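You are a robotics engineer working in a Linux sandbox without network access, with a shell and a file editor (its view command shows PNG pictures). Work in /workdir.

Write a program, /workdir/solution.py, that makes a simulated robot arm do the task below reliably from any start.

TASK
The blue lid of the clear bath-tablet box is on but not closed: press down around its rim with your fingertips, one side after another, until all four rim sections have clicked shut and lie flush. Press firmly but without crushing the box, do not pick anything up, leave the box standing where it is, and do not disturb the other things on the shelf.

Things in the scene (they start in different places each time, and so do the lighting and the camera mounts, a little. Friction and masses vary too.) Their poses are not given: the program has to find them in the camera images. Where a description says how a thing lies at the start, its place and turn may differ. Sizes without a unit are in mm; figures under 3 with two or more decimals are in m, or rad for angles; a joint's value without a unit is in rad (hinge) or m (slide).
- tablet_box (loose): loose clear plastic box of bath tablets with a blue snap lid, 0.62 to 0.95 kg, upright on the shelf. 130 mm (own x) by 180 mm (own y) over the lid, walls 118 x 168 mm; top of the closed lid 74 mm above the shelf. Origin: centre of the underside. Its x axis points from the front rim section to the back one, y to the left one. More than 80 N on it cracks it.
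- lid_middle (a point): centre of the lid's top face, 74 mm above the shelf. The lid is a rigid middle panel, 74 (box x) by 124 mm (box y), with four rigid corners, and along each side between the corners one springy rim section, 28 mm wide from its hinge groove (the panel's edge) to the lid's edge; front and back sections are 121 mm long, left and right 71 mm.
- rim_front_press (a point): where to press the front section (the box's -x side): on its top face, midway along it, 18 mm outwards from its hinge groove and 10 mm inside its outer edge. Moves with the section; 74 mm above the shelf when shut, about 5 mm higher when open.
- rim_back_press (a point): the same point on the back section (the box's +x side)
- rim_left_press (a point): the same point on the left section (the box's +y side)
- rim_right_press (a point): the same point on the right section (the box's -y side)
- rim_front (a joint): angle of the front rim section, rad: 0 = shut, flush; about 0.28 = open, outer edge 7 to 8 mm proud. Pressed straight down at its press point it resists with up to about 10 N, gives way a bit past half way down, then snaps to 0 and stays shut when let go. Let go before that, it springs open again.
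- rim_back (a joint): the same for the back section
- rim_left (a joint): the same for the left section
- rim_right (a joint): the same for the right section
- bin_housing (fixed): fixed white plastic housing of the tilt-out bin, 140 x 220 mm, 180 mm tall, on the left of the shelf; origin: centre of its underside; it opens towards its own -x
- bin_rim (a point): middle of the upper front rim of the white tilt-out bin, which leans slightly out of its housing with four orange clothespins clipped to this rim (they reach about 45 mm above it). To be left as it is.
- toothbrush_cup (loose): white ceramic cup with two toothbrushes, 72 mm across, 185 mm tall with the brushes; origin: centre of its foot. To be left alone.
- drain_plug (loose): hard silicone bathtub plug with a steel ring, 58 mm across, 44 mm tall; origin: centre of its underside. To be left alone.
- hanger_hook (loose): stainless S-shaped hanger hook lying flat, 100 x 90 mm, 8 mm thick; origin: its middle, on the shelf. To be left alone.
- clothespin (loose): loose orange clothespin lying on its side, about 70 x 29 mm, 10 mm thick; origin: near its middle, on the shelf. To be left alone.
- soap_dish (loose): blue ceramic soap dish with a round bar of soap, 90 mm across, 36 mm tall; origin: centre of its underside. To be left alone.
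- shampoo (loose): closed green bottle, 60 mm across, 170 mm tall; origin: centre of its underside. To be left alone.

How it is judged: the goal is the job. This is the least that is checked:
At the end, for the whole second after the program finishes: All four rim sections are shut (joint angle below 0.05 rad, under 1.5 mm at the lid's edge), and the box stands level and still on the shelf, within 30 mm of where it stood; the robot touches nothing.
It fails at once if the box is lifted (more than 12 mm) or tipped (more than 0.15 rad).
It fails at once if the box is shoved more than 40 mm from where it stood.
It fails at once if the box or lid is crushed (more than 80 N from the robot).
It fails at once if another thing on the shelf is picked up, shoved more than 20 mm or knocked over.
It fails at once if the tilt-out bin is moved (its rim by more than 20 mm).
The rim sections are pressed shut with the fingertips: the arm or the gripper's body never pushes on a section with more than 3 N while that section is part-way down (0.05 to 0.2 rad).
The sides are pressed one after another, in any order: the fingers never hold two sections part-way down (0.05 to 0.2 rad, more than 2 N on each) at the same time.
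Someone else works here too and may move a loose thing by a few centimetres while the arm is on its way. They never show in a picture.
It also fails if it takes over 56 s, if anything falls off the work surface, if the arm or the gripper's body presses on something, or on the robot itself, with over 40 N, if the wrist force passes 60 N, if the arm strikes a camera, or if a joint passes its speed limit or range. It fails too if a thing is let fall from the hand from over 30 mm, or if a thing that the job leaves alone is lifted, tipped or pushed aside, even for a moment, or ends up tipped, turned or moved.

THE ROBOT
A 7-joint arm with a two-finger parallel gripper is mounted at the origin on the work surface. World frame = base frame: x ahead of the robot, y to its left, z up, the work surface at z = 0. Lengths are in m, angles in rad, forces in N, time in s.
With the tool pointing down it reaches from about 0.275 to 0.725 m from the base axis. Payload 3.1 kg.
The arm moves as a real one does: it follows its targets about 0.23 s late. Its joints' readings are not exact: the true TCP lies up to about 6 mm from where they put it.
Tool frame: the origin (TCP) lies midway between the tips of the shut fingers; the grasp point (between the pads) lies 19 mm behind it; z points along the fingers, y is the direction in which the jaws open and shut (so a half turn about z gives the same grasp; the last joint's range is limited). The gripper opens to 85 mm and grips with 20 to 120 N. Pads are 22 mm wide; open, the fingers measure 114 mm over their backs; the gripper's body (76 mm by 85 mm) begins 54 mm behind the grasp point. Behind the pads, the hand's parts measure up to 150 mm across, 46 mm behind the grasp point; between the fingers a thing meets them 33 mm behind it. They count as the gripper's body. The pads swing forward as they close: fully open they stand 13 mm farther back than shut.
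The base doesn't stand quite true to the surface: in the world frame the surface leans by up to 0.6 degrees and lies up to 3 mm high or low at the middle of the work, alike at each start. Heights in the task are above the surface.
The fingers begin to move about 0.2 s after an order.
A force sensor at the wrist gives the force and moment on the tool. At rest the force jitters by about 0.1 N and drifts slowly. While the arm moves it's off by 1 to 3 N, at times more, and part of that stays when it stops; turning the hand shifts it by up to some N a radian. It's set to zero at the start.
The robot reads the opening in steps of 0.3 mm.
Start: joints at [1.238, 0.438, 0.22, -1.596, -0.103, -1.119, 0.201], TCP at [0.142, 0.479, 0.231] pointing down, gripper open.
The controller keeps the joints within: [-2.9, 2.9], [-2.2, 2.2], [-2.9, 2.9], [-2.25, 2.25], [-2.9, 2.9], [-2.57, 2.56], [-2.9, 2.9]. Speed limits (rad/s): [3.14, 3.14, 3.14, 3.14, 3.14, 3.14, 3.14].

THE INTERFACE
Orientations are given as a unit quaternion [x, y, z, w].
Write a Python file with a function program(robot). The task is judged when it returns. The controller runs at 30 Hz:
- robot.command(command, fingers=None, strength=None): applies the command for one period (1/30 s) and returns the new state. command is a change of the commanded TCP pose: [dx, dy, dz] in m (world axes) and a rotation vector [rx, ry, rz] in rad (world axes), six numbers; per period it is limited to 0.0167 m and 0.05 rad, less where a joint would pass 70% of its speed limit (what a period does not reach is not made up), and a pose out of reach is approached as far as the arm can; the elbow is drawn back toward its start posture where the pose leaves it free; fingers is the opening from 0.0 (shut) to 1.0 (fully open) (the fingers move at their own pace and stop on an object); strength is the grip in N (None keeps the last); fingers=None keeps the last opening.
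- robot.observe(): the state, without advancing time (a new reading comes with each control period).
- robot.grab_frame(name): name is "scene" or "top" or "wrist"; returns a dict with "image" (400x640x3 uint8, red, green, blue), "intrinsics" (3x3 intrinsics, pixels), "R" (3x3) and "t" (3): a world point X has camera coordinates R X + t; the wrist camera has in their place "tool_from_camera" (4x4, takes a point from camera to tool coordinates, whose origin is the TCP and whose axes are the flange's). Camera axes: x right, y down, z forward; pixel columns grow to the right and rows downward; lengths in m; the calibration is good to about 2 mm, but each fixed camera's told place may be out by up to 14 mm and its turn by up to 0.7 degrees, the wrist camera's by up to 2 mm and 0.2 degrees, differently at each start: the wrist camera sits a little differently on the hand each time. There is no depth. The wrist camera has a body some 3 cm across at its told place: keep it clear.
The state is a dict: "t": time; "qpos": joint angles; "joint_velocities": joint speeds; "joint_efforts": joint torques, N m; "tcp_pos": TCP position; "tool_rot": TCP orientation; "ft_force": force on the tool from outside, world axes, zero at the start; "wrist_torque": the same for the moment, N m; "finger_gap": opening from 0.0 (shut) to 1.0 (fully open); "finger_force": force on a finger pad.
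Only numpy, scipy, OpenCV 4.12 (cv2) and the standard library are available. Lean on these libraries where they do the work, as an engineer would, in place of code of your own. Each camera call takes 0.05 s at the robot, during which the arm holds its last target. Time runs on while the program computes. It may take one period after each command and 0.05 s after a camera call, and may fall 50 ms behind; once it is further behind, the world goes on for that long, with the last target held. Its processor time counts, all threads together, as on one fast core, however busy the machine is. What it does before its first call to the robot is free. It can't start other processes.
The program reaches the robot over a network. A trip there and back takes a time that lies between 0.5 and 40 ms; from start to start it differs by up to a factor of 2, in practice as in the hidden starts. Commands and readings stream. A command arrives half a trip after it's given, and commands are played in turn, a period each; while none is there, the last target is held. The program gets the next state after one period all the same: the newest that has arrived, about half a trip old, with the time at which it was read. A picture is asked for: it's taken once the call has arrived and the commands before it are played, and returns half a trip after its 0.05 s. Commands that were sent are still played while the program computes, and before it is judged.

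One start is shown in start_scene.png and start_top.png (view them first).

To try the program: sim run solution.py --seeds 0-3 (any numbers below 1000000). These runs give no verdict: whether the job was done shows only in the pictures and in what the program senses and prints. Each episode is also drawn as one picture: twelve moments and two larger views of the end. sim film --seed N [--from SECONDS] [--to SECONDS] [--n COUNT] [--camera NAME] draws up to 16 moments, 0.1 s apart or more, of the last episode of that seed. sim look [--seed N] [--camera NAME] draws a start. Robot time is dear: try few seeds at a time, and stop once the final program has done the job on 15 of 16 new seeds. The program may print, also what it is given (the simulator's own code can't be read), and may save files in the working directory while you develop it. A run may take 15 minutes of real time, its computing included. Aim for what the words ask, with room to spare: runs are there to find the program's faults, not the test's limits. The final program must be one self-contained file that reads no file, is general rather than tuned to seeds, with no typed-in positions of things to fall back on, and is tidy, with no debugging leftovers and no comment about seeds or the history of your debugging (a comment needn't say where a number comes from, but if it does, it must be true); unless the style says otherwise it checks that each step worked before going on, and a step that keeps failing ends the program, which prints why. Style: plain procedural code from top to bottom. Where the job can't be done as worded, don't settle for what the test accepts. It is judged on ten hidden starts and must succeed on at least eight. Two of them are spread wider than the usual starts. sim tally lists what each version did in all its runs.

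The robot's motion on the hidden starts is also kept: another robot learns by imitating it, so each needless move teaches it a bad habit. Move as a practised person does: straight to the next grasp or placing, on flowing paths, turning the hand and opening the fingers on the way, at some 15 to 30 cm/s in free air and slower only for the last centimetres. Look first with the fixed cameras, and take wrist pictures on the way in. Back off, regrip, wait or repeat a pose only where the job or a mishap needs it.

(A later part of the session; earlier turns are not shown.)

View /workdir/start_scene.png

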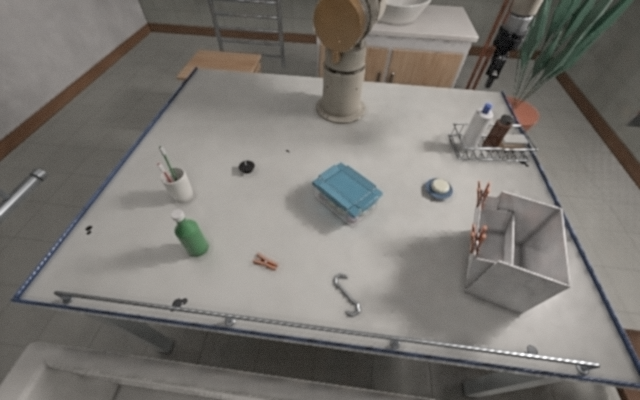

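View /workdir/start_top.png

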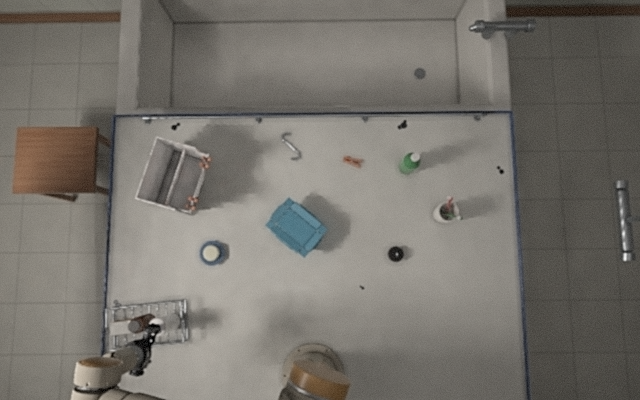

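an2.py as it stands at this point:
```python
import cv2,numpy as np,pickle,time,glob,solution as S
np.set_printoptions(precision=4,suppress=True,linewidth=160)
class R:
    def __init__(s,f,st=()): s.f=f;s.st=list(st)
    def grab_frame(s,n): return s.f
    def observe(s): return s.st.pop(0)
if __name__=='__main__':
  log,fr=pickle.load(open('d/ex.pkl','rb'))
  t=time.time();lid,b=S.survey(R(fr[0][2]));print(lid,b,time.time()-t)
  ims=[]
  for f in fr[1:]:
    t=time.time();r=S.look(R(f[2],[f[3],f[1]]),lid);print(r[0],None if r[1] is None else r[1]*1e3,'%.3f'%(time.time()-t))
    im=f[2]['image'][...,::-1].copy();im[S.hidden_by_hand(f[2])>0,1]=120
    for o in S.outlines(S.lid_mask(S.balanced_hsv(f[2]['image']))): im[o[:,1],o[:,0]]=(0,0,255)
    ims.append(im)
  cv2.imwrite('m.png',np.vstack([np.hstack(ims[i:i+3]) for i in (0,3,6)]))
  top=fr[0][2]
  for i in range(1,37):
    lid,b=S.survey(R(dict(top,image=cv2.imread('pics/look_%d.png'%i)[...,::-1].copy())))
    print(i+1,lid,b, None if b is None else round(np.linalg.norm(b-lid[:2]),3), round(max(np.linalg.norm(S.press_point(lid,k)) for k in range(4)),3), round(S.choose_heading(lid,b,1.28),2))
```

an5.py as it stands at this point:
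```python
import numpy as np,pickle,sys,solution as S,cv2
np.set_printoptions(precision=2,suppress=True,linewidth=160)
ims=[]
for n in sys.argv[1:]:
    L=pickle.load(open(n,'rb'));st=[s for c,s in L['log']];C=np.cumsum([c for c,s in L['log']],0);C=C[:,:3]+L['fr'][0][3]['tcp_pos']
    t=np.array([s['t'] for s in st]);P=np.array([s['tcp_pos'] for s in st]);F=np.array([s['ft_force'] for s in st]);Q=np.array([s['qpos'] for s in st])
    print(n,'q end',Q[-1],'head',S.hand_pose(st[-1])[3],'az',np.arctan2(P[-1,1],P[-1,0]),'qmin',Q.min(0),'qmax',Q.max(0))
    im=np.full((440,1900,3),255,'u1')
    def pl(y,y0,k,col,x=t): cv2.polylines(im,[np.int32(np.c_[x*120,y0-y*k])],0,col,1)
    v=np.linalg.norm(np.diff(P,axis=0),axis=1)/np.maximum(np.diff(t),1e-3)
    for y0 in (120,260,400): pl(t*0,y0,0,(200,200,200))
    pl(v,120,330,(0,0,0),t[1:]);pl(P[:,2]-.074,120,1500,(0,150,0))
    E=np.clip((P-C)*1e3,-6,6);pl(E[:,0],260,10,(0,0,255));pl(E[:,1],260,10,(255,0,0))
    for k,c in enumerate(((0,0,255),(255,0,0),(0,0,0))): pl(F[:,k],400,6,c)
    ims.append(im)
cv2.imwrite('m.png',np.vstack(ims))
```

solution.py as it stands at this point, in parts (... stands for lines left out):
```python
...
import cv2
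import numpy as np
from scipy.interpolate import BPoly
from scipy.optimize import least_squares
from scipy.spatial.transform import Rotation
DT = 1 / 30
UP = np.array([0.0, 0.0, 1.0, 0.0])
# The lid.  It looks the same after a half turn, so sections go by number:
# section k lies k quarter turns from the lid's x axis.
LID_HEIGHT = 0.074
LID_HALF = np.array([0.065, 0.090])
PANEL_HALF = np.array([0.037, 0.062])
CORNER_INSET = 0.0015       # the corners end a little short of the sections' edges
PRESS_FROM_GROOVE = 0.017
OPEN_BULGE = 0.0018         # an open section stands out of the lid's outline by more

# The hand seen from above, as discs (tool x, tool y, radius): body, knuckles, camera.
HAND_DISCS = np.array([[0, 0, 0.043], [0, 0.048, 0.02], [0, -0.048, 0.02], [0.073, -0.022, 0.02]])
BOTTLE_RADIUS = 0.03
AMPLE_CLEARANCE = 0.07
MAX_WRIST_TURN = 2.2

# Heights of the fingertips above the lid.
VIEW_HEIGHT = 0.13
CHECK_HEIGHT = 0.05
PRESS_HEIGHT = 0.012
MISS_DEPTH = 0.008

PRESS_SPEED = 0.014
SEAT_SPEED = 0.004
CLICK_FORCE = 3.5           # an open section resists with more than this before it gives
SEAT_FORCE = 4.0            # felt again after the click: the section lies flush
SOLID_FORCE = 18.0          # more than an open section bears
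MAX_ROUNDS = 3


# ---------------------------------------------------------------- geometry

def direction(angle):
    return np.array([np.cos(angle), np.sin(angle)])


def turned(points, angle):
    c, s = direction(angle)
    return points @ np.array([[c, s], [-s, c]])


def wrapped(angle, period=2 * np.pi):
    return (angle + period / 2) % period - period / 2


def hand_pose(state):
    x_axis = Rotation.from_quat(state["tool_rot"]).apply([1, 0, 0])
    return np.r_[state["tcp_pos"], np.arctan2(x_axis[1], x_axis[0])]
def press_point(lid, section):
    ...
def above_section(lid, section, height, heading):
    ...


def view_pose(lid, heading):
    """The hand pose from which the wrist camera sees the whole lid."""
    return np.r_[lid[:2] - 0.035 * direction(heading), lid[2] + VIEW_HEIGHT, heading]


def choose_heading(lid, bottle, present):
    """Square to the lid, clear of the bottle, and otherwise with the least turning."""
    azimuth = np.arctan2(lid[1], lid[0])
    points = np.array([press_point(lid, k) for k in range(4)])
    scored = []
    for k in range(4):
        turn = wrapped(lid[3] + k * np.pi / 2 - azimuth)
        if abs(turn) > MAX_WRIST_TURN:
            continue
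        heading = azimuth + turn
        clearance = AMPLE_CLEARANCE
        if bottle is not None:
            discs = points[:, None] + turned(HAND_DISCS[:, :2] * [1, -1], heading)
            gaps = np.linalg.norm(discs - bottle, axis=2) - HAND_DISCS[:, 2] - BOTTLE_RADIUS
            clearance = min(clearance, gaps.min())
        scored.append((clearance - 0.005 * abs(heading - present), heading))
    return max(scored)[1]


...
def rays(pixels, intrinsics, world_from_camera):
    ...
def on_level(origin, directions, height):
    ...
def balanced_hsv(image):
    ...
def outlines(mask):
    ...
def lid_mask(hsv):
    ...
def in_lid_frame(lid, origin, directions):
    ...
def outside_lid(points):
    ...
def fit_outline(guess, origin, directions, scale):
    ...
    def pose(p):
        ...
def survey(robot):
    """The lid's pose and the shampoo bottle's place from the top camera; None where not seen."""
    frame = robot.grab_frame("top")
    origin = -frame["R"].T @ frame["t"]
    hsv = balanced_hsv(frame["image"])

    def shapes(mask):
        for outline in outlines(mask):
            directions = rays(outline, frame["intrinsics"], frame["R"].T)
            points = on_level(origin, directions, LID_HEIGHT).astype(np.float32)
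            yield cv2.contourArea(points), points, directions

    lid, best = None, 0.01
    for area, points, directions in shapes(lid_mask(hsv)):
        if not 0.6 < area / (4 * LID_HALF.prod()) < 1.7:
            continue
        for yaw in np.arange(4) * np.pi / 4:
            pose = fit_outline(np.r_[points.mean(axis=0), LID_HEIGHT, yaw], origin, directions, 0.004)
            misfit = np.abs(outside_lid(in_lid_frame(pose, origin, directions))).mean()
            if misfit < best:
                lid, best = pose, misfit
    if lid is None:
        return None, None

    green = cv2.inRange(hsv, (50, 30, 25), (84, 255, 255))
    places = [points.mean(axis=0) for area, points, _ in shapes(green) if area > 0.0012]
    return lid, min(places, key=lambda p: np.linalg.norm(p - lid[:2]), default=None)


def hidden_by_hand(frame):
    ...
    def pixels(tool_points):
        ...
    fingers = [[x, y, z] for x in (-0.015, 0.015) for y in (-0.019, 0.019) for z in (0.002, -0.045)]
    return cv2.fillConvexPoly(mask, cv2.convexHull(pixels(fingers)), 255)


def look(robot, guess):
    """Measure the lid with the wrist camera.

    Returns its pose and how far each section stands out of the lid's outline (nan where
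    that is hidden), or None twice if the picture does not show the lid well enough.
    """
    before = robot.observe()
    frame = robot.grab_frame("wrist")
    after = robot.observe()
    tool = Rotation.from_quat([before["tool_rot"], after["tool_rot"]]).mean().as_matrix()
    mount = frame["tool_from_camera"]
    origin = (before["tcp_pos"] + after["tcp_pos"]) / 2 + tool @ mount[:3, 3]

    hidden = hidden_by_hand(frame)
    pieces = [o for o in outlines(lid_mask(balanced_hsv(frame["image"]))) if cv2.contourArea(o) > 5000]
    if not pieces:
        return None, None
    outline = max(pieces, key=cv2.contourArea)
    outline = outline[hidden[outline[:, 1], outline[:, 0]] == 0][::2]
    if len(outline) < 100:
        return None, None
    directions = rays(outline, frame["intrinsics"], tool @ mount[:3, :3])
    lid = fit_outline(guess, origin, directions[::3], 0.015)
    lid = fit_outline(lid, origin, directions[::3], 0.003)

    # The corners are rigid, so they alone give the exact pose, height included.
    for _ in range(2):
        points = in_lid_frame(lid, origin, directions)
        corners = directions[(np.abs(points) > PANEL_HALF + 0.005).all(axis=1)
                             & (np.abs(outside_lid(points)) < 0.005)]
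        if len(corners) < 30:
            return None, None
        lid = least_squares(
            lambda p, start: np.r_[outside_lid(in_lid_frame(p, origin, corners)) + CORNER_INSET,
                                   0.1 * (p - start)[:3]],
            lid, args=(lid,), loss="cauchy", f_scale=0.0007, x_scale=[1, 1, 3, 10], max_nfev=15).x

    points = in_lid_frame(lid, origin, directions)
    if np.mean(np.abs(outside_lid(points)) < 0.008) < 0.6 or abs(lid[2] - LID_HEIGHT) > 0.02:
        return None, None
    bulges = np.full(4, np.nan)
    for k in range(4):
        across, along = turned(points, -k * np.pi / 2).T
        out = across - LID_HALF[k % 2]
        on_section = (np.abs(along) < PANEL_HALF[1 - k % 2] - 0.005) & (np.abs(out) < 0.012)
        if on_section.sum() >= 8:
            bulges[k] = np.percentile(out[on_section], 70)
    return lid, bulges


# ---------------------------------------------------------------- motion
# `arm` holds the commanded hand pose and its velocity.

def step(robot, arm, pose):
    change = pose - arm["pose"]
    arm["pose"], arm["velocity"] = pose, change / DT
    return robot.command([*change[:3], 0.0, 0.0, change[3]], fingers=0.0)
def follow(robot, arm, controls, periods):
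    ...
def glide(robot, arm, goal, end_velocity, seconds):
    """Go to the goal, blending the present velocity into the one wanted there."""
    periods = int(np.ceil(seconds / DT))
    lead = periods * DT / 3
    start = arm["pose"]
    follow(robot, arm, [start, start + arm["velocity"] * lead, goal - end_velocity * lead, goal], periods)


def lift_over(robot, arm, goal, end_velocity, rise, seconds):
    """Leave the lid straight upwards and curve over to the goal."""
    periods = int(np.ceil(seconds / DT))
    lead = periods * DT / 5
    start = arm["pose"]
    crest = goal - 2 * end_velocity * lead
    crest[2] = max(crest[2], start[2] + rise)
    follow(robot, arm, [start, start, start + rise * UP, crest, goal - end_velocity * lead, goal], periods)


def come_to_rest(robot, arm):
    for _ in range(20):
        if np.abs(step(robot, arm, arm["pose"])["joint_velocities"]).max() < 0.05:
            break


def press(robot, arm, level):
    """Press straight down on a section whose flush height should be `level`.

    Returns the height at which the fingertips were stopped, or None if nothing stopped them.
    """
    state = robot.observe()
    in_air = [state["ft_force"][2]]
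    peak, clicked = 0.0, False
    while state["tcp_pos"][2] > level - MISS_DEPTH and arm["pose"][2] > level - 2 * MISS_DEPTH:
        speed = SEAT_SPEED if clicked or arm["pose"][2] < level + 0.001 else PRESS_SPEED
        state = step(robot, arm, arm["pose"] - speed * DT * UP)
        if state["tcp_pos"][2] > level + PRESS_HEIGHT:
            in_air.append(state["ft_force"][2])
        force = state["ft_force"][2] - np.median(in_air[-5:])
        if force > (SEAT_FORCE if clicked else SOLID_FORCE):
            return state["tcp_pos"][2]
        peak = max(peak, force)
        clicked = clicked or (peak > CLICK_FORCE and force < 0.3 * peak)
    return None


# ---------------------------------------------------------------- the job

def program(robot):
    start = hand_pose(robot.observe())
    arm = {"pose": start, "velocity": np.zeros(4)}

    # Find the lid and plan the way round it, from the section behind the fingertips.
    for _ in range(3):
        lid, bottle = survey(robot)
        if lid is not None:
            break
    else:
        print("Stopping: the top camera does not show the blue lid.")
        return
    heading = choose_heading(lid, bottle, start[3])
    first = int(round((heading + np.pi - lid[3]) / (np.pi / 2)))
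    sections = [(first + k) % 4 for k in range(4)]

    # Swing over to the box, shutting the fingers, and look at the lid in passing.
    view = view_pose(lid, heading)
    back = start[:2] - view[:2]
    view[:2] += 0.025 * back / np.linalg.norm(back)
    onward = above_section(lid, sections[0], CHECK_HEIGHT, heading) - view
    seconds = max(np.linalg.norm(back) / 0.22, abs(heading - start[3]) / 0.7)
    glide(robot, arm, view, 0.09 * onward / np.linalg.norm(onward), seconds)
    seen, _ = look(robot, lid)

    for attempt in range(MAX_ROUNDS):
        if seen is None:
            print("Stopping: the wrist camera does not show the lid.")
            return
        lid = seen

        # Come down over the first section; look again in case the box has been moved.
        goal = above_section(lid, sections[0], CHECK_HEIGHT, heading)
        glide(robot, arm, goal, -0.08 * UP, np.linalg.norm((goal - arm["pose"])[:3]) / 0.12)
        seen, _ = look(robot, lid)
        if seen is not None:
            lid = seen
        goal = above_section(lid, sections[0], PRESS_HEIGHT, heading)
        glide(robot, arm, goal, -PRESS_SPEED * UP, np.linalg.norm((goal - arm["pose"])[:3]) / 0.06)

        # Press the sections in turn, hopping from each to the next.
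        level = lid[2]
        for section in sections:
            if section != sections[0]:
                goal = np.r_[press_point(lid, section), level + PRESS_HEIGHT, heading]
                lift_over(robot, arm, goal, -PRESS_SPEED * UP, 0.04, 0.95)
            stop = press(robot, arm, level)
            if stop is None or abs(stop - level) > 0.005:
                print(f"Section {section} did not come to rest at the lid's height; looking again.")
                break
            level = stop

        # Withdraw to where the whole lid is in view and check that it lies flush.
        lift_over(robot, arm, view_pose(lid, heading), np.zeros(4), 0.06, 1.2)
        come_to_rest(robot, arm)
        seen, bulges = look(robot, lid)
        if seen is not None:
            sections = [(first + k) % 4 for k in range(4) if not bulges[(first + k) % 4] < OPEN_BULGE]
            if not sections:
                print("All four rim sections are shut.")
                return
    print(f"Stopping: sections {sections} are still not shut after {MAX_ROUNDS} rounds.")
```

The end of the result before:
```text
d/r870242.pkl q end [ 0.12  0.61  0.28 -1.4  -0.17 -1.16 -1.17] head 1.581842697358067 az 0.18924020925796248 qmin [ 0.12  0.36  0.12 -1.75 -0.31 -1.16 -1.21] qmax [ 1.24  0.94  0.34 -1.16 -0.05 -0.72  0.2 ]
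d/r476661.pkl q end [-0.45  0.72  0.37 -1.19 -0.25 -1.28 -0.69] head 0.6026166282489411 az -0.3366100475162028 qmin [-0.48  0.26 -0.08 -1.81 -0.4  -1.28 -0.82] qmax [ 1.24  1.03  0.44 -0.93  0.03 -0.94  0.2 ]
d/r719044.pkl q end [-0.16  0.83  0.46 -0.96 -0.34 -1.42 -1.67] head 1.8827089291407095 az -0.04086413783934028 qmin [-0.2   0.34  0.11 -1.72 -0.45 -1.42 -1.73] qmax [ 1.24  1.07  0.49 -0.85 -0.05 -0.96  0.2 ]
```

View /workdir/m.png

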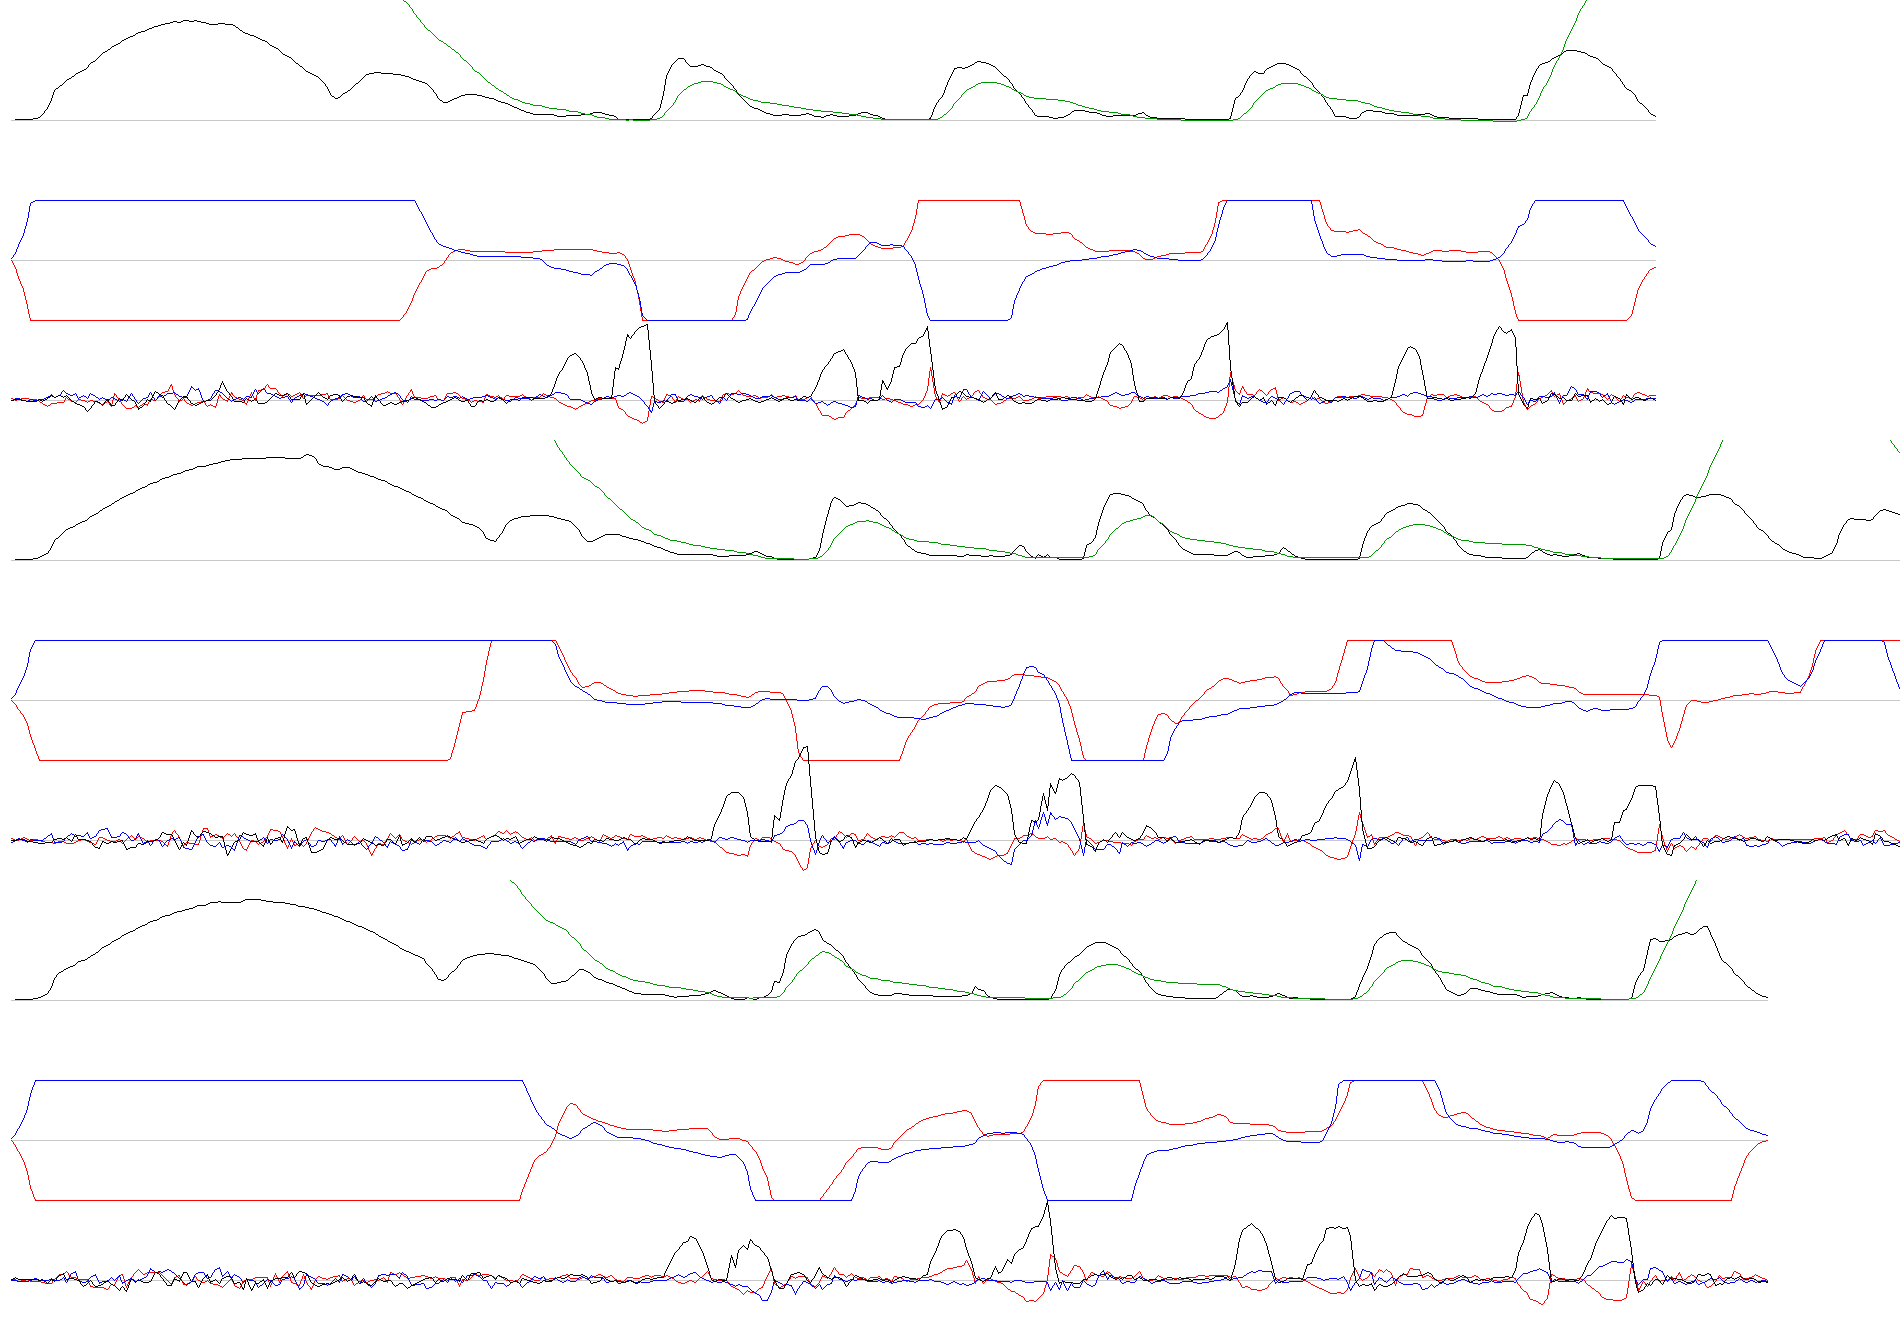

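```bash
cd /workdir; python3 - <<'E'
s=open('solution.py').read()
def rep(a,b):
    global s
    assert s.count(a)==1,a
    s=s.replace(a,b)
rep("MAX_WRIST_TURN = 2.2\n","LAST_JOINT_RANGE = 2.5\n")
rep("VIEW_HEIGHT = 0.13","VIEW_HEIGHT = 0.14")
rep('''    """The hand pose from which the wrist camera sees the whole lid."""
    return np.r_[lid[:2] - 0.035 * direction(heading), lid[2] + VIEW_HEIGHT, heading]
''','''    """The hand pose from which the wrist camera sees all four sections past the fingers."""
    return np.r_[lid[:2] - turned(np.array([0.03, 0.025]), heading), lid[2] + VIEW_HEIGHT, heading]
''')
rep('''def choose_heading(lid, bottle, present):
    """Square to the lid, clear of the bottle, and otherwise with the least turning."""
    azimuth = np.arctan2(lid[1], lid[0])
''','''def choose_heading(lid, bottle, state):
    """Square to the lid, clear of the bottle, and otherwise with the least turning."""
    x, y, _, present = hand_pose(state)
    # The heading that the hand would have over the lid with its last joint at zero.
    neutral = present + state["qpos"][6] + np.arctan2(lid[1], lid[0]) - np.arctan2(y, x)
''')
rep('''        turn = wrapped(lid[3] + k * np.pi / 2 - azimuth)
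        if abs(turn) > MAX_WRIST_TURN:
            continue
        heading = azimuth + turn
''','''        turn = wrapped(lid[3] + k * np.pi / 2 - neutral)
        if abs(turn) > LAST_JOINT_RANGE:
            continue
        heading = neutral + turn
''')
rep('''def wrapped(angle, period=2 * np.pi):
    return (angle + period / 2) % period - period / 2''','''def wrapped(angle):
    return (angle + np.pi) % (2 * np.pi) - np.pi''')
rep('''    periods = int(np.ceil(seconds / DT))
    lead = periods * DT / 5
    start = arm["pose"]
    crest = goal - 2 * end_velocity * lead
    crest[2] = max(crest[2], start[2] + rise)
    follow(robot, arm, [start, start, start + rise * UP, crest, goal - end_velocity * lead, goal], periods)
''','''    glide(robot, arm, arm["pose"] + 0.008 * UP, 0.07 * UP, 0.2)
    periods = int(np.ceil(seconds / DT))
    lead = periods * DT / 5
    start = arm["pose"]
    crest = goal - 2 * end_velocity * lead
    crest[2] = max(crest[2], start[2] + rise)
    follow(robot, arm, [start, start + arm["velocity"] * lead, start + rise * UP,
                        crest, goal - end_velocity * lead, goal], periods)
''')
s=s[:s.index("def program(robot):")]+'''def program(robot):
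    state = robot.observe()
    start = hand_pose(state)
    arm = {"pose": start, "velocity": np.zeros(4)}

    # Find the lid and plan the way round it, beginning where the wrist camera looks across it.
    for _ in range(3):
        lid, bottle = survey(robot)
        if lid is not None:
            break
    else:
        print("Stopping: the top camera does not show the blue lid.")
        return
    heading = choose_heading(lid, bottle, state)
    first = int(round((heading + np.pi - lid[3]) / (np.pi / 2)))
    order = [(first - k) % 4 for k in range(4)]
    to_press, felt_shut = order, set()

    # Swing over to the box, shutting the fingers, and look at the lid in passing.
    way = lid[:2] - start[:2]
    over = lid[:2] - 0.04 * direction(heading) - 0.02 * way / np.linalg.norm(way)
    goal = np.r_[over, lid[2] + VIEW_HEIGHT, heading]
    onward = above_section(lid, order[0], CHECK_HEIGHT, heading) - goal
    seconds = max(np.linalg.norm(way) / 0.23, abs(heading - start[3]) / 0.7)
    glide(robot, arm, goal, 0.1 * onward / np.linalg.norm(onward), seconds)
    seen, _ = look(robot, lid)

    for _ in range(MAX_ROUNDS):
        if seen is None:
            glide(robot, arm, view_pose(lid, heading) + 0.07 * UP, np.zeros(4), 0.8)
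            come_to_rest(robot, arm)
            seen, _ = look(robot, lid)
        if seen is None:
            print("Stopping: the wrist camera does not show the lid.")
            return
        lid = seen

        # Come down over the first section and look again, in case the box has been moved.
        goal = above_section(lid, to_press[0], CHECK_HEIGHT, heading)
        glide(robot, arm, goal, -0.08 * UP, distance_to(arm, goal) / 0.13)
        seen, _ = look(robot, lid)
        if seen is not None and np.linalg.norm(seen[:2] - lid[:2]) > 0.004:
            lid = seen

        # Press the sections in turn, hopping from each to the next.
        for section in to_press:
            goal = above_section(lid, section, PRESS_HEIGHT, heading)
            if section == to_press[0]:
                glide(robot, arm, goal, -PRESS_SPEED * UP, distance_to(arm, goal) / 0.06)
            else:
                lift_over(robot, arm, goal, -PRESS_SPEED * UP, 0.025, distance_to(arm, goal) / 0.11)
            stop = press(robot, arm, lid[2])
            if stop is None or abs(stop - lid[2]) > 0.005:
                print(f"Section {section} did not come to rest at the lid's height; looking again.")
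                break
            felt_shut.add(section)
            lid[2] = stop

        # Withdraw and check that every section lies flush; where one is hidden, touch decides.
        lift_over(robot, arm, view_pose(lid, heading), np.zeros(4), 0.05, 1.0)
        come_to_rest(robot, arm)
        seen, bulges = look(robot, lid)
        to_press = [k for k in order if k not in felt_shut or (seen is not None and bulges[k] > OPEN_BULGE)]
        if not to_press:
            print("All four rim sections are shut.")
            return
    print(f"Stopping: sections {to_press} are still not shut after {MAX_ROUNDS} rounds.")
'''
rep('''def come_to_rest(''','''def distance_to(arm, goal):
    return np.linalg.norm(goal[:3] - arm["pose"][:3])


def come_to_rest(''')
open('solution.py','w').write(s)
E
cat > an6.py <<'E'
import numpy as np,pickle,glob,time,solution as S
from an2 import R
rng=np.random.default_rng(0)
for n in sorted(glob.glob('d/r*.pkl')):
    L=pickle.load(open(n,'rb'));lid,b=S.survey(R(L['fr'][0][2]));out=[]
    for f in [f for f in L['fr'] if f[0]=='wrist'][:2]:
        ref=S.look(R(f[2],[f[3],f[1]]),lid)[0];lid=ref;no=bad=0;T=0
        for i in range(40):
            g=ref+np.r_[S.direction(rng.uniform(0,7))*rng.uniform(.02,.06),0,rng.uniform(-.35,.35)]
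            t=time.time();r=S.look(R(f[2],[f[3],f[1]]),g)[0];T=max(T,time.time()-t)
            if r is None: no+=1
            elif max(np.linalg.norm(S.press_point(r,k)-S.press_point(ref,k)) for k in range(4))>.004: bad+=1
        out.append((no,bad,round(T,3)))
    print(n,out)
E
python3 an6.py; cat solution.py wrap.py > dev.py; sim run dev.py --seeds 3,19,25,27,30,23
```

```text
d/r476661.pkl [(0, 0, 0.012), (0, 0, 0.017)]
d/r719044.pkl [(0, 0, 0.016), (0, 2, 0.018)]
d/r870242.pkl [(0, 0, 0.019), (0, 0, 0.012)]
seed 3: ran (16.74 s)
  peaks (forces smoothed over 0.04 s; joint_speed as a share of its limit): {'wrist_N': 11.73, 'joint_speed': 0.4}
  printed:
    top (array([ 0.616 , -0.2027,  0.074 ,  2.174 ]), array([ 0.7232, -0.3333], dtype=float32))
    t3.8 look (array([ 617.9, -186.6,   75.1, 2182.7]), array([5.4, 3.7, 3.4, 2.9]))
    t4.6 look (array([ 618.2, -185.3,   73.6, 2179.4]), array([nan, 3.4, 2.9, 3.4]))
    t6.5 press lvl 75.1 stop 75.5 xyerr [0.6 0.1 1.5] n 38 F -0 -0 0 0 -0 -0 0 0 2 5 7 7 7 2 0 -0 -0 1 4
    t9.1 press lvl 75.5 stop 74.8 xyerr [ 0.5 -0.6  1.5] n 46 F -0 -0 -0 -0 0 0 0 0 -0 0 0 2 7 8 7 2 -0 -0 -0 -0 -0 0 3
    t11.6 press lvl 74.8 stop 74.9 xyerr [ 1.  -0.1  1.5] n 41 F 1 -0 -1 -0 -0 -0 -0 -1 -0 -0 0 5 9 10 8 -0 -1 -0 -0 2 5
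    t14.0 press lvl 74.9 stop 75.6 xyerr [1.8 1.  1.8] n 38 F 0 0 -1 -1 -0 -0 0 -0 -1 0 3 6 7 8 7 3 0 -0 -0
    t15.4 look (array([ 618.6, -185.1,   76.2, 2166.2]), array([ 0.9,  0.2,  0.8, -0. ]))
    All four rim sections are shut.
    /workdir/d/r476661.pkl
seed 19: ran (14.84 s)
  peaks (forces smoothed over 0.04 s; joint_speed as a share of its limit): {'wrist_N': 19.22, 'joint_speed': 0.18}
  printed:
    top (array([0.4578, 0.1632, 0.074 , 0.5636]), array([ 0.6759, -0.3151], dtype=float32))
    t2.1 look (array([447.7, 152.6,  72.2, 560.2]), array([5.1, 4.2, 3.7, 3.9]))
    t3.0 look (array([445. , 154. ,  69.6, 565.2]), array([4.5, 3.5, 3.2, 3.8]))
    t4.8 press lvl 72.2 stop 72.9 xyerr [ 0.8 -0.1  1.4] n 35 F -0 -0 -0 -0 0 0 -0 0 0 5 8 9 7 0 0 -0 0 5
    t7.3 press lvl 72.9 stop 72.7 xyerr [0.6 0.5 1.3] n 42 F 0 -0 -1 -1 -0 -0 0 -0 0 0 0 3 7 9 7 1 -0 0 0 -0 2
    t9.7 press lvl 72.7 stop 73.4 xyerr [1.5 0.2 1.8] n 38 F -0 0 -0 -0 -0 0 -0 0 -0 3 5 7 7 5 -0 -0 -0 -0 4
    t12.1 press lvl 73.4 stop 73.6 xyerr [0.7 0.1 1.4] n 39 F -1 -1 -0 0 0 -0 0 1 0 3 6 8 7 3 -0 -0 -0 -0 3 6
    t13.5 look (array([446.9, 155.3,  73.2, 563.4]), array([1. , 0.2, 1. , 0.5]))
    All four rim sections are shut.
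    /workdir/d/r88602.pkl
seed 25: ran (16.47 s)
  peaks (forces smoothed over 0.04 s; joint_speed as a share of its limit): {'wrist_N': 26.63, 'joint_speed': 0.27}
  printed:
    top (array([ 0.5305, -0.2426,  0.074 ,  0.2378]), array([ 0.6738, -0.3772], dtype=float32))
    t3.7 look (array([ 544.8, -234.8,   74.2,  227.3]), array([4.5, 4.6, 3.8, 3.2]))
    t4.5 look (array([ 544.5, -234.3,   72.4,  226.6]), array([nan, 3.8, 3.2, 3.7]))
    t6.4 press lvl 74.2 stop 74.4 xyerr [ 0.7 -0.2  1.1] n 37 F 0 0 -0 -0 -0 0 0 0 0 3 6 9 8 4 -0 0 0 0 5
    t8.9 press lvl 74.4 stop 74.5 xyerr [1.  0.4 1.4] n 40 F 1 -1 -1 -0 -0 0 0 1 0 2 6 8 7 4 -0 -0 0 1 0 3
    t11.3 press lvl 74.5 stop 75.1 xyerr [ 1.4 -0.4  1.9] n 39 F -0 0 -0 -0 0 0 0 1 0 1 4 7 8 9 6 0 -0 0 3 4
    t13.7 press lvl 75.1 stop 75.1 xyerr [0.9 0.1 1.4] n 41 F -0 -0 0 0 -0 -0 0 0 0 0 0 4 7 9 8 3 0 0 0 2 4
    t15.2 look (array([ 546.6, -234.7,   74.6,  211.9]), array([1.2, 0.4, 1.3, 0.4]))
    All four rim sections are shut.
    /workdir/d/r617575.pkl
seed 27: ran (15.7 s)
  peaks (forces smoothed over 0.04 s; joint_speed as a share of its limit): {'wrist_N': 16.98, 'joint_speed': 0.26}
  printed:
    top (array([0.6656, 0.0229, 0.074 , 0.7437]), array([ 0.6714, -0.3415], dtype=float32))
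    t3.2 look (array([657.4,  36.3,  72.8, 742.8]), array([4.6, 4.4, 4. , 3.5]))
    t4.0 look (array([656.7,  37.4,  71.7, 744.5]), array([nan, 3.6, 2.9, 3.8]))
    t5.6 press lvl 72.8 stop 74.7 xyerr [0.8 0.  1.7] n 29 F -0 -0 -0 0 1 -0 0 2 6 8 9 7 -0 -1 4
    t8.1 press lvl 74.7 stop 74.4 xyerr [0.6 1.7 1.4] n 43 F -0 0 -0 -0 0 0 1 1 0 0 0 5 9 10 8 -0 0 0 0 0 2 4
    t10.5 press lvl 74.4 stop 75.1 xyerr [ 1.4 -0.3  1.9] n 39 F -0 -0 -0 0 0 0 0 0 0 0 4 6 8 8 7 2 -0 0 4 5
    t13.0 press lvl 75.1 stop 75.5 xyerr [0.8 0.1 1.7] n 40 F -0 0 0 0 0 -0 -0 0 0 1 4 7 8 7 3 -1 -0 2 3 4
    t14.4 look (array([659. ,  37.8,  73.6, 736.3]), array([0.9, 0.4, 1. , 0.5]))
    All four rim sections are shut.
    /workdir/d/r774758.pkl
seed 30: ran (16.04 s)
  peaks (forces smoothed over 0.04 s; joint_speed as a share of its limit): {'wrist_N': 16.52, 'joint_speed': 0.26}
  printed:
    top (array([ 0.632 , -0.1112,  0.074 , -0.3294]), array([ 0.6929, -0.3838], dtype=float32))
    t3.5 look (array([ 646.6, -102.5,   71.8, -324.9]), array([3.4, 4.9, 5.4, nan]))
    t4.4 look (array([ 646.3, -101.4,   71.6, -320.1]), array([3.5, nan, 3.8, 2.8]))
    t5.9 press lvl 71.8 stop 75.1 xyerr [0.8 0.2 1.8] n 26 F -0 -1 -0 -0 -0 2 5 6 7 5 0 -0 -0
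    t8.5 press lvl 75.1 stop 74.8 xyerr [0.9 0.5 1.6] n 44 F 0 -0 -0 0 -0 0 0 -0 1 0 -1 6 9 10 7 0 0 0 0 0 1 3
    t10.9 press lvl 74.8 stop 75.2 xyerr [1.6 0.3 1.6] n 39 F 0 0 -0 0 -0 -0 -0 -0 0 1 1 5 7 9 9 8 1 -1 -0 4
    t13.3 press lvl 75.2 stop 75.6 xyerr [ 1.1 -0.3  1.8] n 41 F 1 0 0 -0 1 0 -0 -0 -0 -0 3 5 7 8 5 0 -0 -0 2 3 5
    t14.7 look (array([ 646.1,  -99.8,   75. , -328.2]), array([ 0.5,  0.4,  0.3, -0.5]))
    All four rim sections are shut.
    /workdir/d/r387096.pkl
seed 23: ran (16.23 s)
  peaks (forces smoothed over 0.04 s; joint_speed as a share of its limit): {'wrist_N': 10.52, 'joint_speed': 0.36}
  printed:
    top (array([0.6316, 0.0608, 0.074 , 2.0451]), array([ 0.691 , -0.3724], dtype=float32))
    t3.0 look (array([ 629.8,   73.2,   75.7, 2057.1]), array([5.2, 3.9, 3.4, 3.1]))
    t3.8 look (array([ 629.5,   74.3,   73.9, 2055.1]), array([nan, 3.5, 2.9, 3.7]))
    t6.0 press lvl 75.7 stop 74.9 xyerr [ 0.8 -0.4  1.5] n 47 F -0 0 -0 -0 0 0 -0 0 0 3 5 6 7 6 2 -0 -0 0 0 0 0 0 2 5
    t8.6 press lvl 74.9 stop 74.3 xyerr [0.7 0.2 1.3] n 45 F 0 0 0 -0 0 -0 -0 0 0 0 -0 3 8 9 7 1 -0 0 0 0 0 1 4
    t11.1 press lvl 74.3 stop 74.4 xyerr [1.5 0.9 1.7] n 42 F 0 0 0 0 -0 0 -0 0 0 -0 1 6 8 10 9 6 -0 -0 -0 -0 3
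    t13.5 press lvl 74.4 stop 75.0 xyerr [ 1.5 -0.2  2. ] n 40 F 1 0 -0 0 0 0 0 0 1 0 3 5 7 8 8 4 0 1 1 2
    t14.9 look (array([ 630.8,   75. ,   76.3, 2037.7]), array([0.9, 0.1, 1. , 0.2]))
    All four rim sections are shut.
    /workdir/d/r681247.pkl
seed 3 drawn, picture: /workdir/pics/film_12_3.png
seed 19 drawn, picture: /workdir/pics/film_12_19.png
seed 23 drawn, picture: /workdir/pics/film_12_23.png
seed 25 drawn, picture: /workdir/pics/film_12_25.png
seed 27 drawn, picture: /workdir/pics/film_12_27.png
seed 30 drawn, picture: /workdir/pics/film_12_30.png
6 run
```

```bash
cd /workdir; python3 an5.py d/r617575.pkl d/r88602.pkl d/r476661.pkl
```

View /workdir/m.png

View /workdir/pics/film_12_25.png

```text
d/r617575.pkl q end [-0.57  0.63  0.33 -1.32 -0.2  -1.22 -0.47] head 0.23679448327180733 az -0.47436394800719744 qmin [-0.6   0.17 -0.23 -1.9  -0.3  -1.22 -0.62] qmax [ 1.24  0.91  0.34 -1.21  0.08 -0.83  0.2 ]
d/r88602.pkl q end [ 0.26  0.38  0.15 -1.76 -0.07 -1.   -0.12] head 0.5615679208411372 az 0.2531080353607958 qmin [ 0.18  0.32 -0.07 -1.96 -0.15 -1.12 -0.17] qmax [ 1.24  0.73  0.22 -1.6   0.03 -0.58  0.2 ]
d/r476661.pkl q end [-0.41  0.87  0.51 -0.84 -0.38 -1.5  -2.21] head 2.173389570454263 az -0.2903410995308387 qmin [-0.47  0.23 -0.01 -1.83 -0.4  -1.5  -2.31] qmax [ 1.24  1.03  0.51 -0.84  0.   -0.94  0.2 ]
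```

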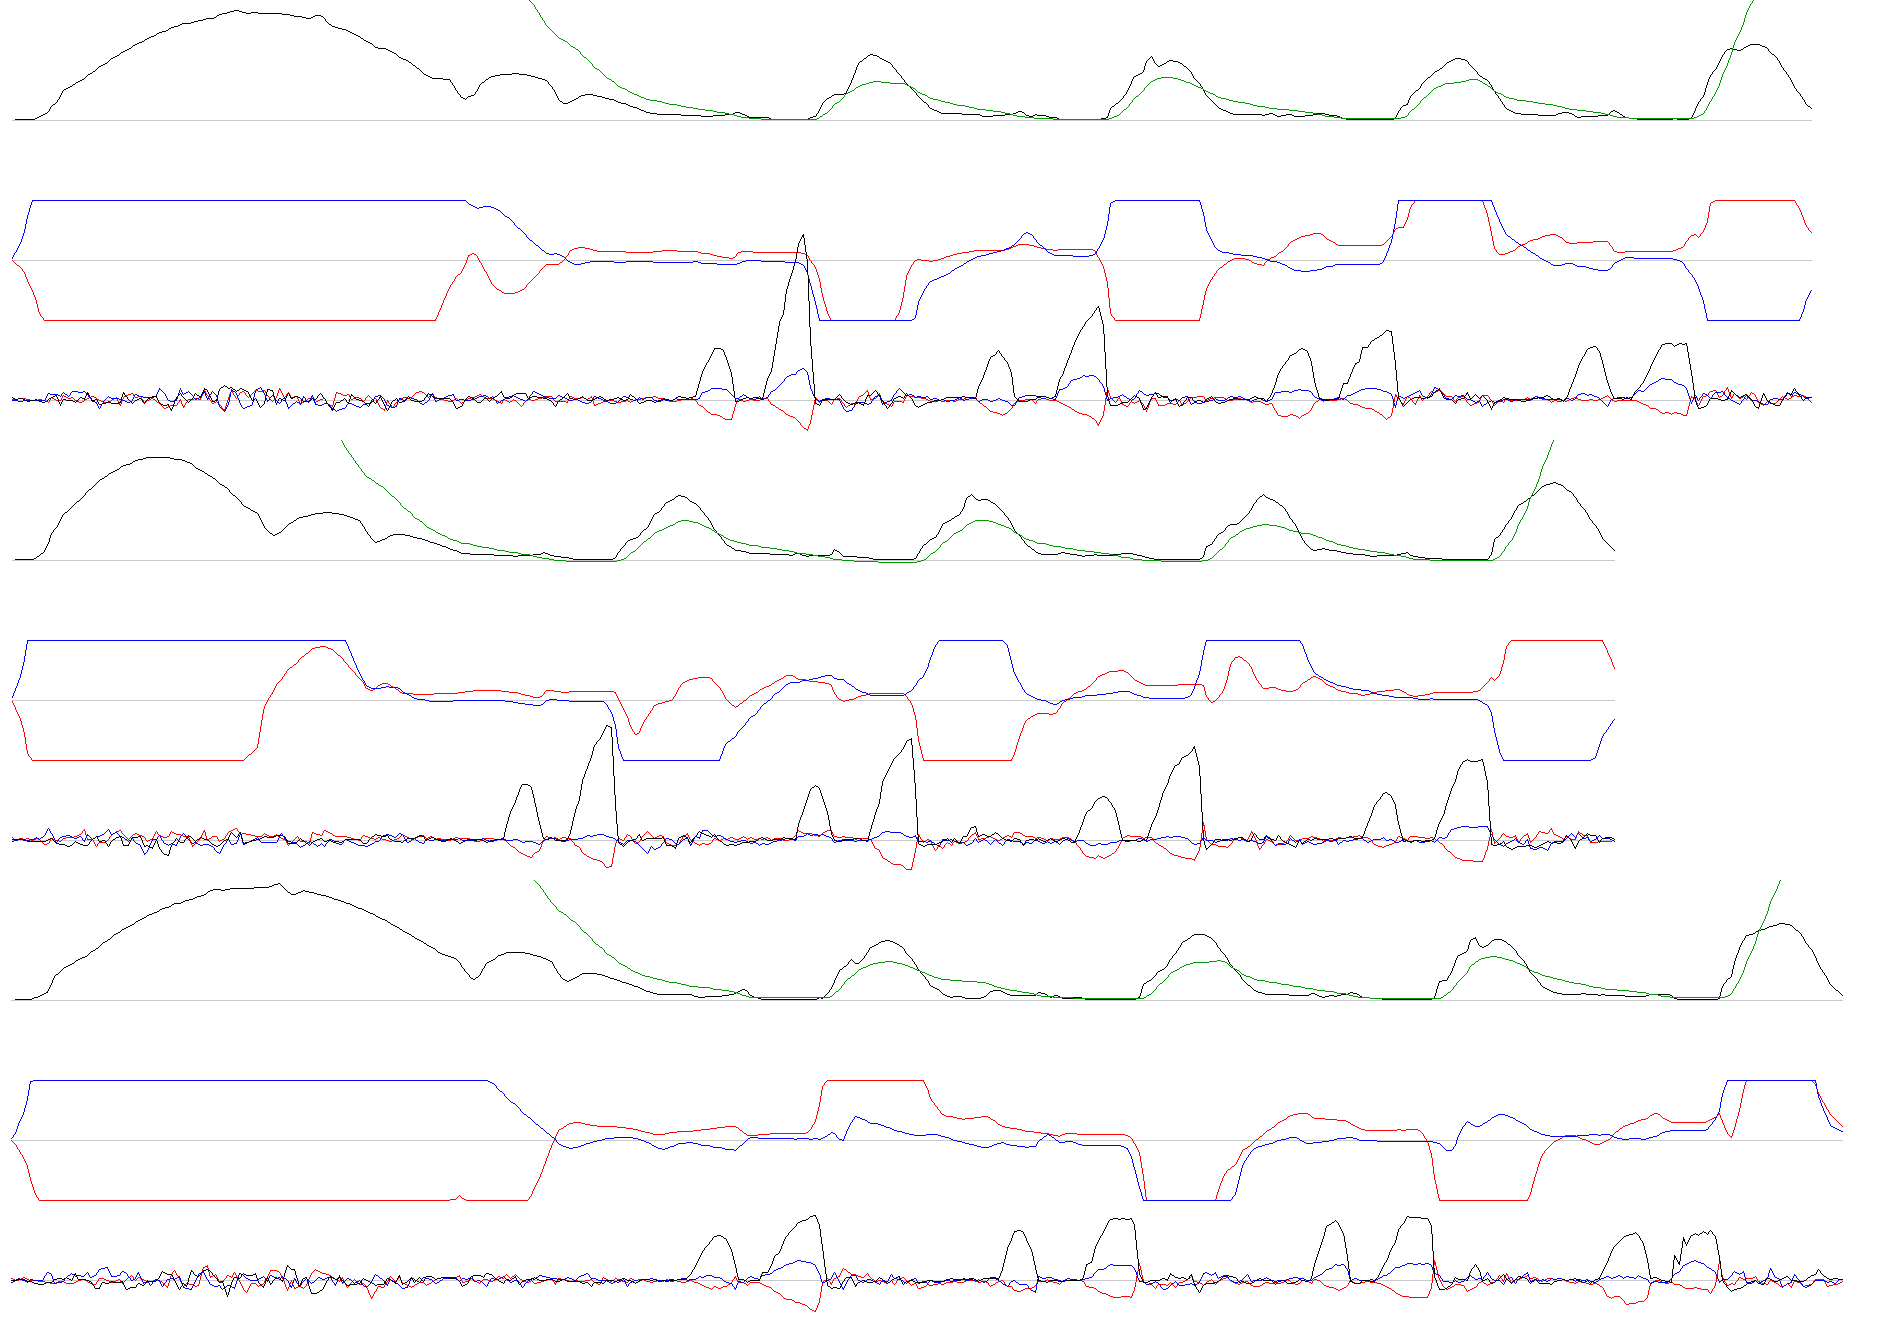

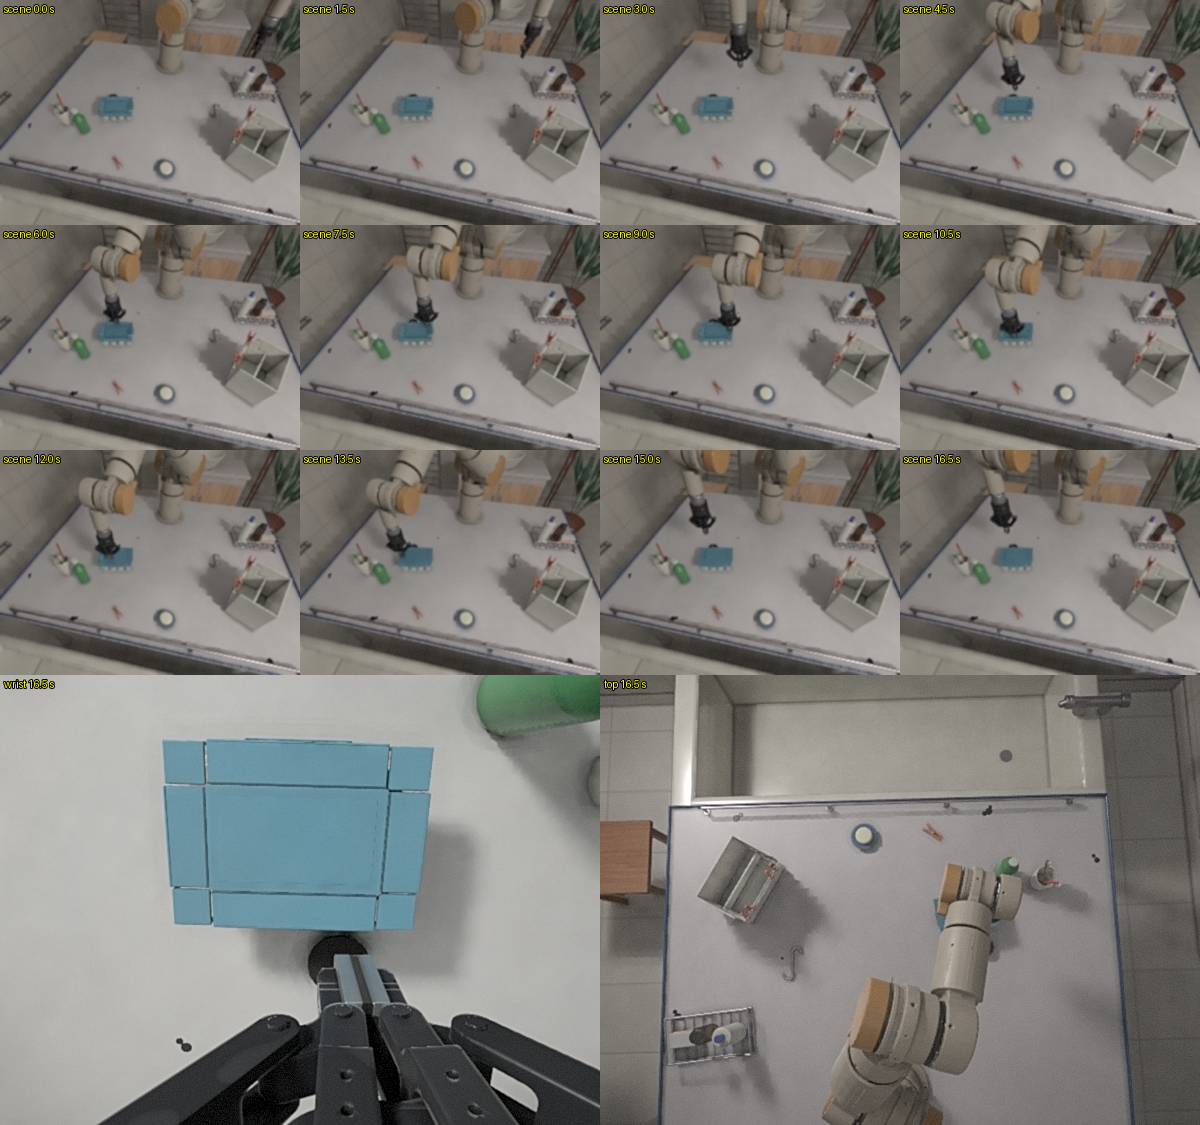

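```bash
cd /workdir; python3 - <<'E'
s=open('solution.py').read()
def rep(a,b):
    global s
    assert s.count(a)==1,a
    s=s.replace(a,b)
rep("OPEN_BULGE = 0.0018","OPEN_BULGE = 0.0022")
rep("SEAT_SPEED = 0.004","SEAT_SPEED = 0.003")
rep("SEAT_FORCE = 4.0","SEAT_FORCE = 3.0")
rep("MAX_ROUNDS = 3","MAX_ROUNDS = 4")
rep("/ 0.23,","/ 0.215,")
rep("    Returns the height at which the fingertips were stopped, or None if nothing stopped them.","    Returns the height at which it came to rest after its click, or None if it did not.")
rep('''        if force > (SEAT_FORCE if clicked else SOLID_FORCE):
            return state["tcp_pos"][2]
''','''        if clicked and force > SEAT_FORCE:
            return state["tcp_pos"][2]
        if force > SOLID_FORCE:
            break
''')
rep('''        if seen is not None and np.linalg.norm(seen[:2] - lid[:2]) > 0.004:
''','''        if seen is None:
            continue
        if np.linalg.norm(seen[:2] - lid[:2]) > 0.004:
''')
rep("did not come to rest at the lid's height; looking again.","did not click down to the lid's height; looking again.")
rep('''        to_press = [k for k in order if k not in felt_shut or (seen is not None and bulges[k] > OPEN_BULGE)]
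''','''        to_press = [k for k in order
                    if (k not in felt_shut if np.isnan(bulges[k]) else bulges[k] > OPEN_BULGE)]
''')
rep('''    Returns its pose and how far each section stands out of the lid's outline (nan where
    that is hidden), or None twice if the picture does not show the lid well enough.
    """
''','''    Returns its pose (None if the picture does not show the lid well enough) and how far
    each section stands out of the lid's outline (nan where that cannot be seen).
    """
    bulges = np.full(4, np.nan)
''')
a=s.index("def look(");b=s.index("# ---------------------------------------------------------------- motion")
body=s[a:b].replace("return None, None","return None, bulges").replace("    bulges = np.full(4, np.nan)\n    for k","    for k")
s=s[:a]+body+s[b:]
open('solution.py','w').write(s)
E
cat > inj.py <<'E'

_lk=look;_n=[0]
def look(r,g):
    l,b=_lk(r,g);_n[0]+=1
    if _n[0]<=2: l=l+np.r_[(0.03 if l[1]>0 else -0.03)*direction(hand_pose(r.observe())[3]),0,0]
    return l,b
E
cat solution.py wrap.py inj.py > dev2.py; sim run dev2.py --seeds 7,14
```

```text
seed 7: ran (20.91 s, 0.05 s of it while the program computed)
  peaks (forces smoothed over 0.04 s; joint_speed as a share of its limit): {'wrist_N': 29.19, 'joint_speed': 0.27}
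  printed:
    top (array([ 0.4736,  0.0699,  0.074 , -0.218 ]), array([ 0.7435, -0.356 ], dtype=float32))
    t2.6 look (array([ 469.5,   76.5,   73.8, -227.2]), array([3.4, 4.8, 4.9, nan]))
    t3.4 look (array([ 468.9,   78.8,   72.9, -225.8]), array([3.1, nan, 4. , 4.1]))
    t5.8 press lvl 73.8 stop None xyerr [ 0.9 -0.1  1.7] n 52 F -1 0 -0 -0 0 0 -0 0 -0 -0 0 0 0 0 0 0 0 0 0 0 0 0 5 9 12 16
    Section 3 did not click down to the lid's height; looking again.
    t7.3 look (array([ 469.4,   78.4,   73.9, -229. ]), array([4.5, 5.3, 3.9, nan]))
    t8.3 look (array([ 469.2,   77.3,   72.8, -238.7]), array([2.1, nan, 4.9, 3.2]))
    t10.5 press lvl 73.9 stop 73.6 xyerr [0.8 0.1 1. ] n 45 F -0 -1 -0 -0 -0 0 -0 0 -0 3 6 7 8 5 -0 -0 -0 -0 -0 -0 0 1 4
    t13.2 press lvl 73.6 stop 73.2 xyerr [ 0.7 -0.2  1. ] n 46 F -0 1 -1 -1 0 0 -0 0 -0 0 3 8 10 8 -0 0 0 0 0 0 0 0 2
    t15.7 press lvl 73.2 stop 73.4 xyerr [0.8 1.6 1.3] n 42 F 0 -0 -0 -1 -0 -0 -0 0 0 1 5 7 8 6 3 0 0 -0 0 0 2
    t18.1 press lvl 73.4 stop 73.9 xyerr [ 1.2 -0.1  1.3] n 40 F -0 -0 -0 -0 -0 0 1 0 0 0 4 6 8 7 0 -1 -1 -0 0 3
    t19.6 look (array([ 469.8,   78.6,   73.9, -245.8]), array([0.9, 0.2, 0.4, 0.7]))
    All four rim sections are shut.
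    /workdir/d/r235330.pkl
seed 14: ran (23.33 s)
  peaks (forces smoothed over 0.04 s; joint_speed as a share of its limit): {'wrist_N': 10.3, 'joint_speed': 0.32}
  printed:
    top (array([ 0.5326, -0.0155,  0.074 ,  1.6703]), array([ 0.6751, -0.2916], dtype=float32))
    t3.1 look (array([ 533.5,  -24.8,   72.7, 1664.5]), array([5.9, 4. , 3.5, 3. ]))
    t4.1 look (array([ 532.6,  -25. ,   72.3, 1667.5]), array([nan, 3. , 3.7, 3.9]))
    t8.8 press lvl 72.7 stop None xyerr [ 0.8 -0.1  0.9] n 121 F -0 -0 0 -0 -0 -0 -0 0 -0 -0 -0 0 -0 -0 -0 0 -0 -0 0 0 0 0 -0 -0 0 0 0 0 0 0 0 -0 -0 -0 0 0 -0 -0 0 0 -0 0 0 -0 -0 0 -0 -0 0 0 0 0 0 0 0 0 0 0 -0 0 1
    Section 2 did not click down to the lid's height; looking again.
    t10.3 look (array([ 532.8,  -23.6,   73.8, 1664.9]), array([nan, 3.4, 4.4, 3.7]))
    t11.1 look (array([ 532.2,  -23.6,   71.2, 1664.3]), array([nan, 3.4, 3.7, 3.3]))
    t13.0 press lvl 73.8 stop 74.4 xyerr [0.8 0.1 1.1] n 37 F 0 -0 -0 -0 0 0 0 -0 3 6 7 7 5 1 0 0 0 1 3
    t15.6 press lvl 74.4 stop 73.7 xyerr [ 0.3 -0.1  0.8] n 47 F -1 -0 -0 -0 0 0 -0 -1 -0 0 0 5 8 9 5 0 0 0 -0 0 0 0 0 4
    t18.2 press lvl 73.7 stop 74.1 xyerr [1.4 0.  1.4] n 43 F 1 0 1 0 -0 0 0 -0 0 -0 5 8 9 8 4 -0 0 0 0 -0 3 5
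    t20.6 press lvl 74.1 stop 74.8 xyerr [ 1.5 -0.1  1.5] n 40 F 0 -0 0 -0 0 0 -0 0 -0 1 4 6 8 7 3 -1 0 0 -0 2
    t22.0 look (array([ 534.1,  -23.8,   74.1, 1647.4]), array([1.2, 0.6, 1.1, 0.3]))
    All four rim sections are shut.
    /workdir/d/r384958.pkl
seed 7 drawn, picture: /workdir/pics/film_14_7.png
seed 14 drawn, picture: /workdir/pics/film_14_14.png
2 run
```

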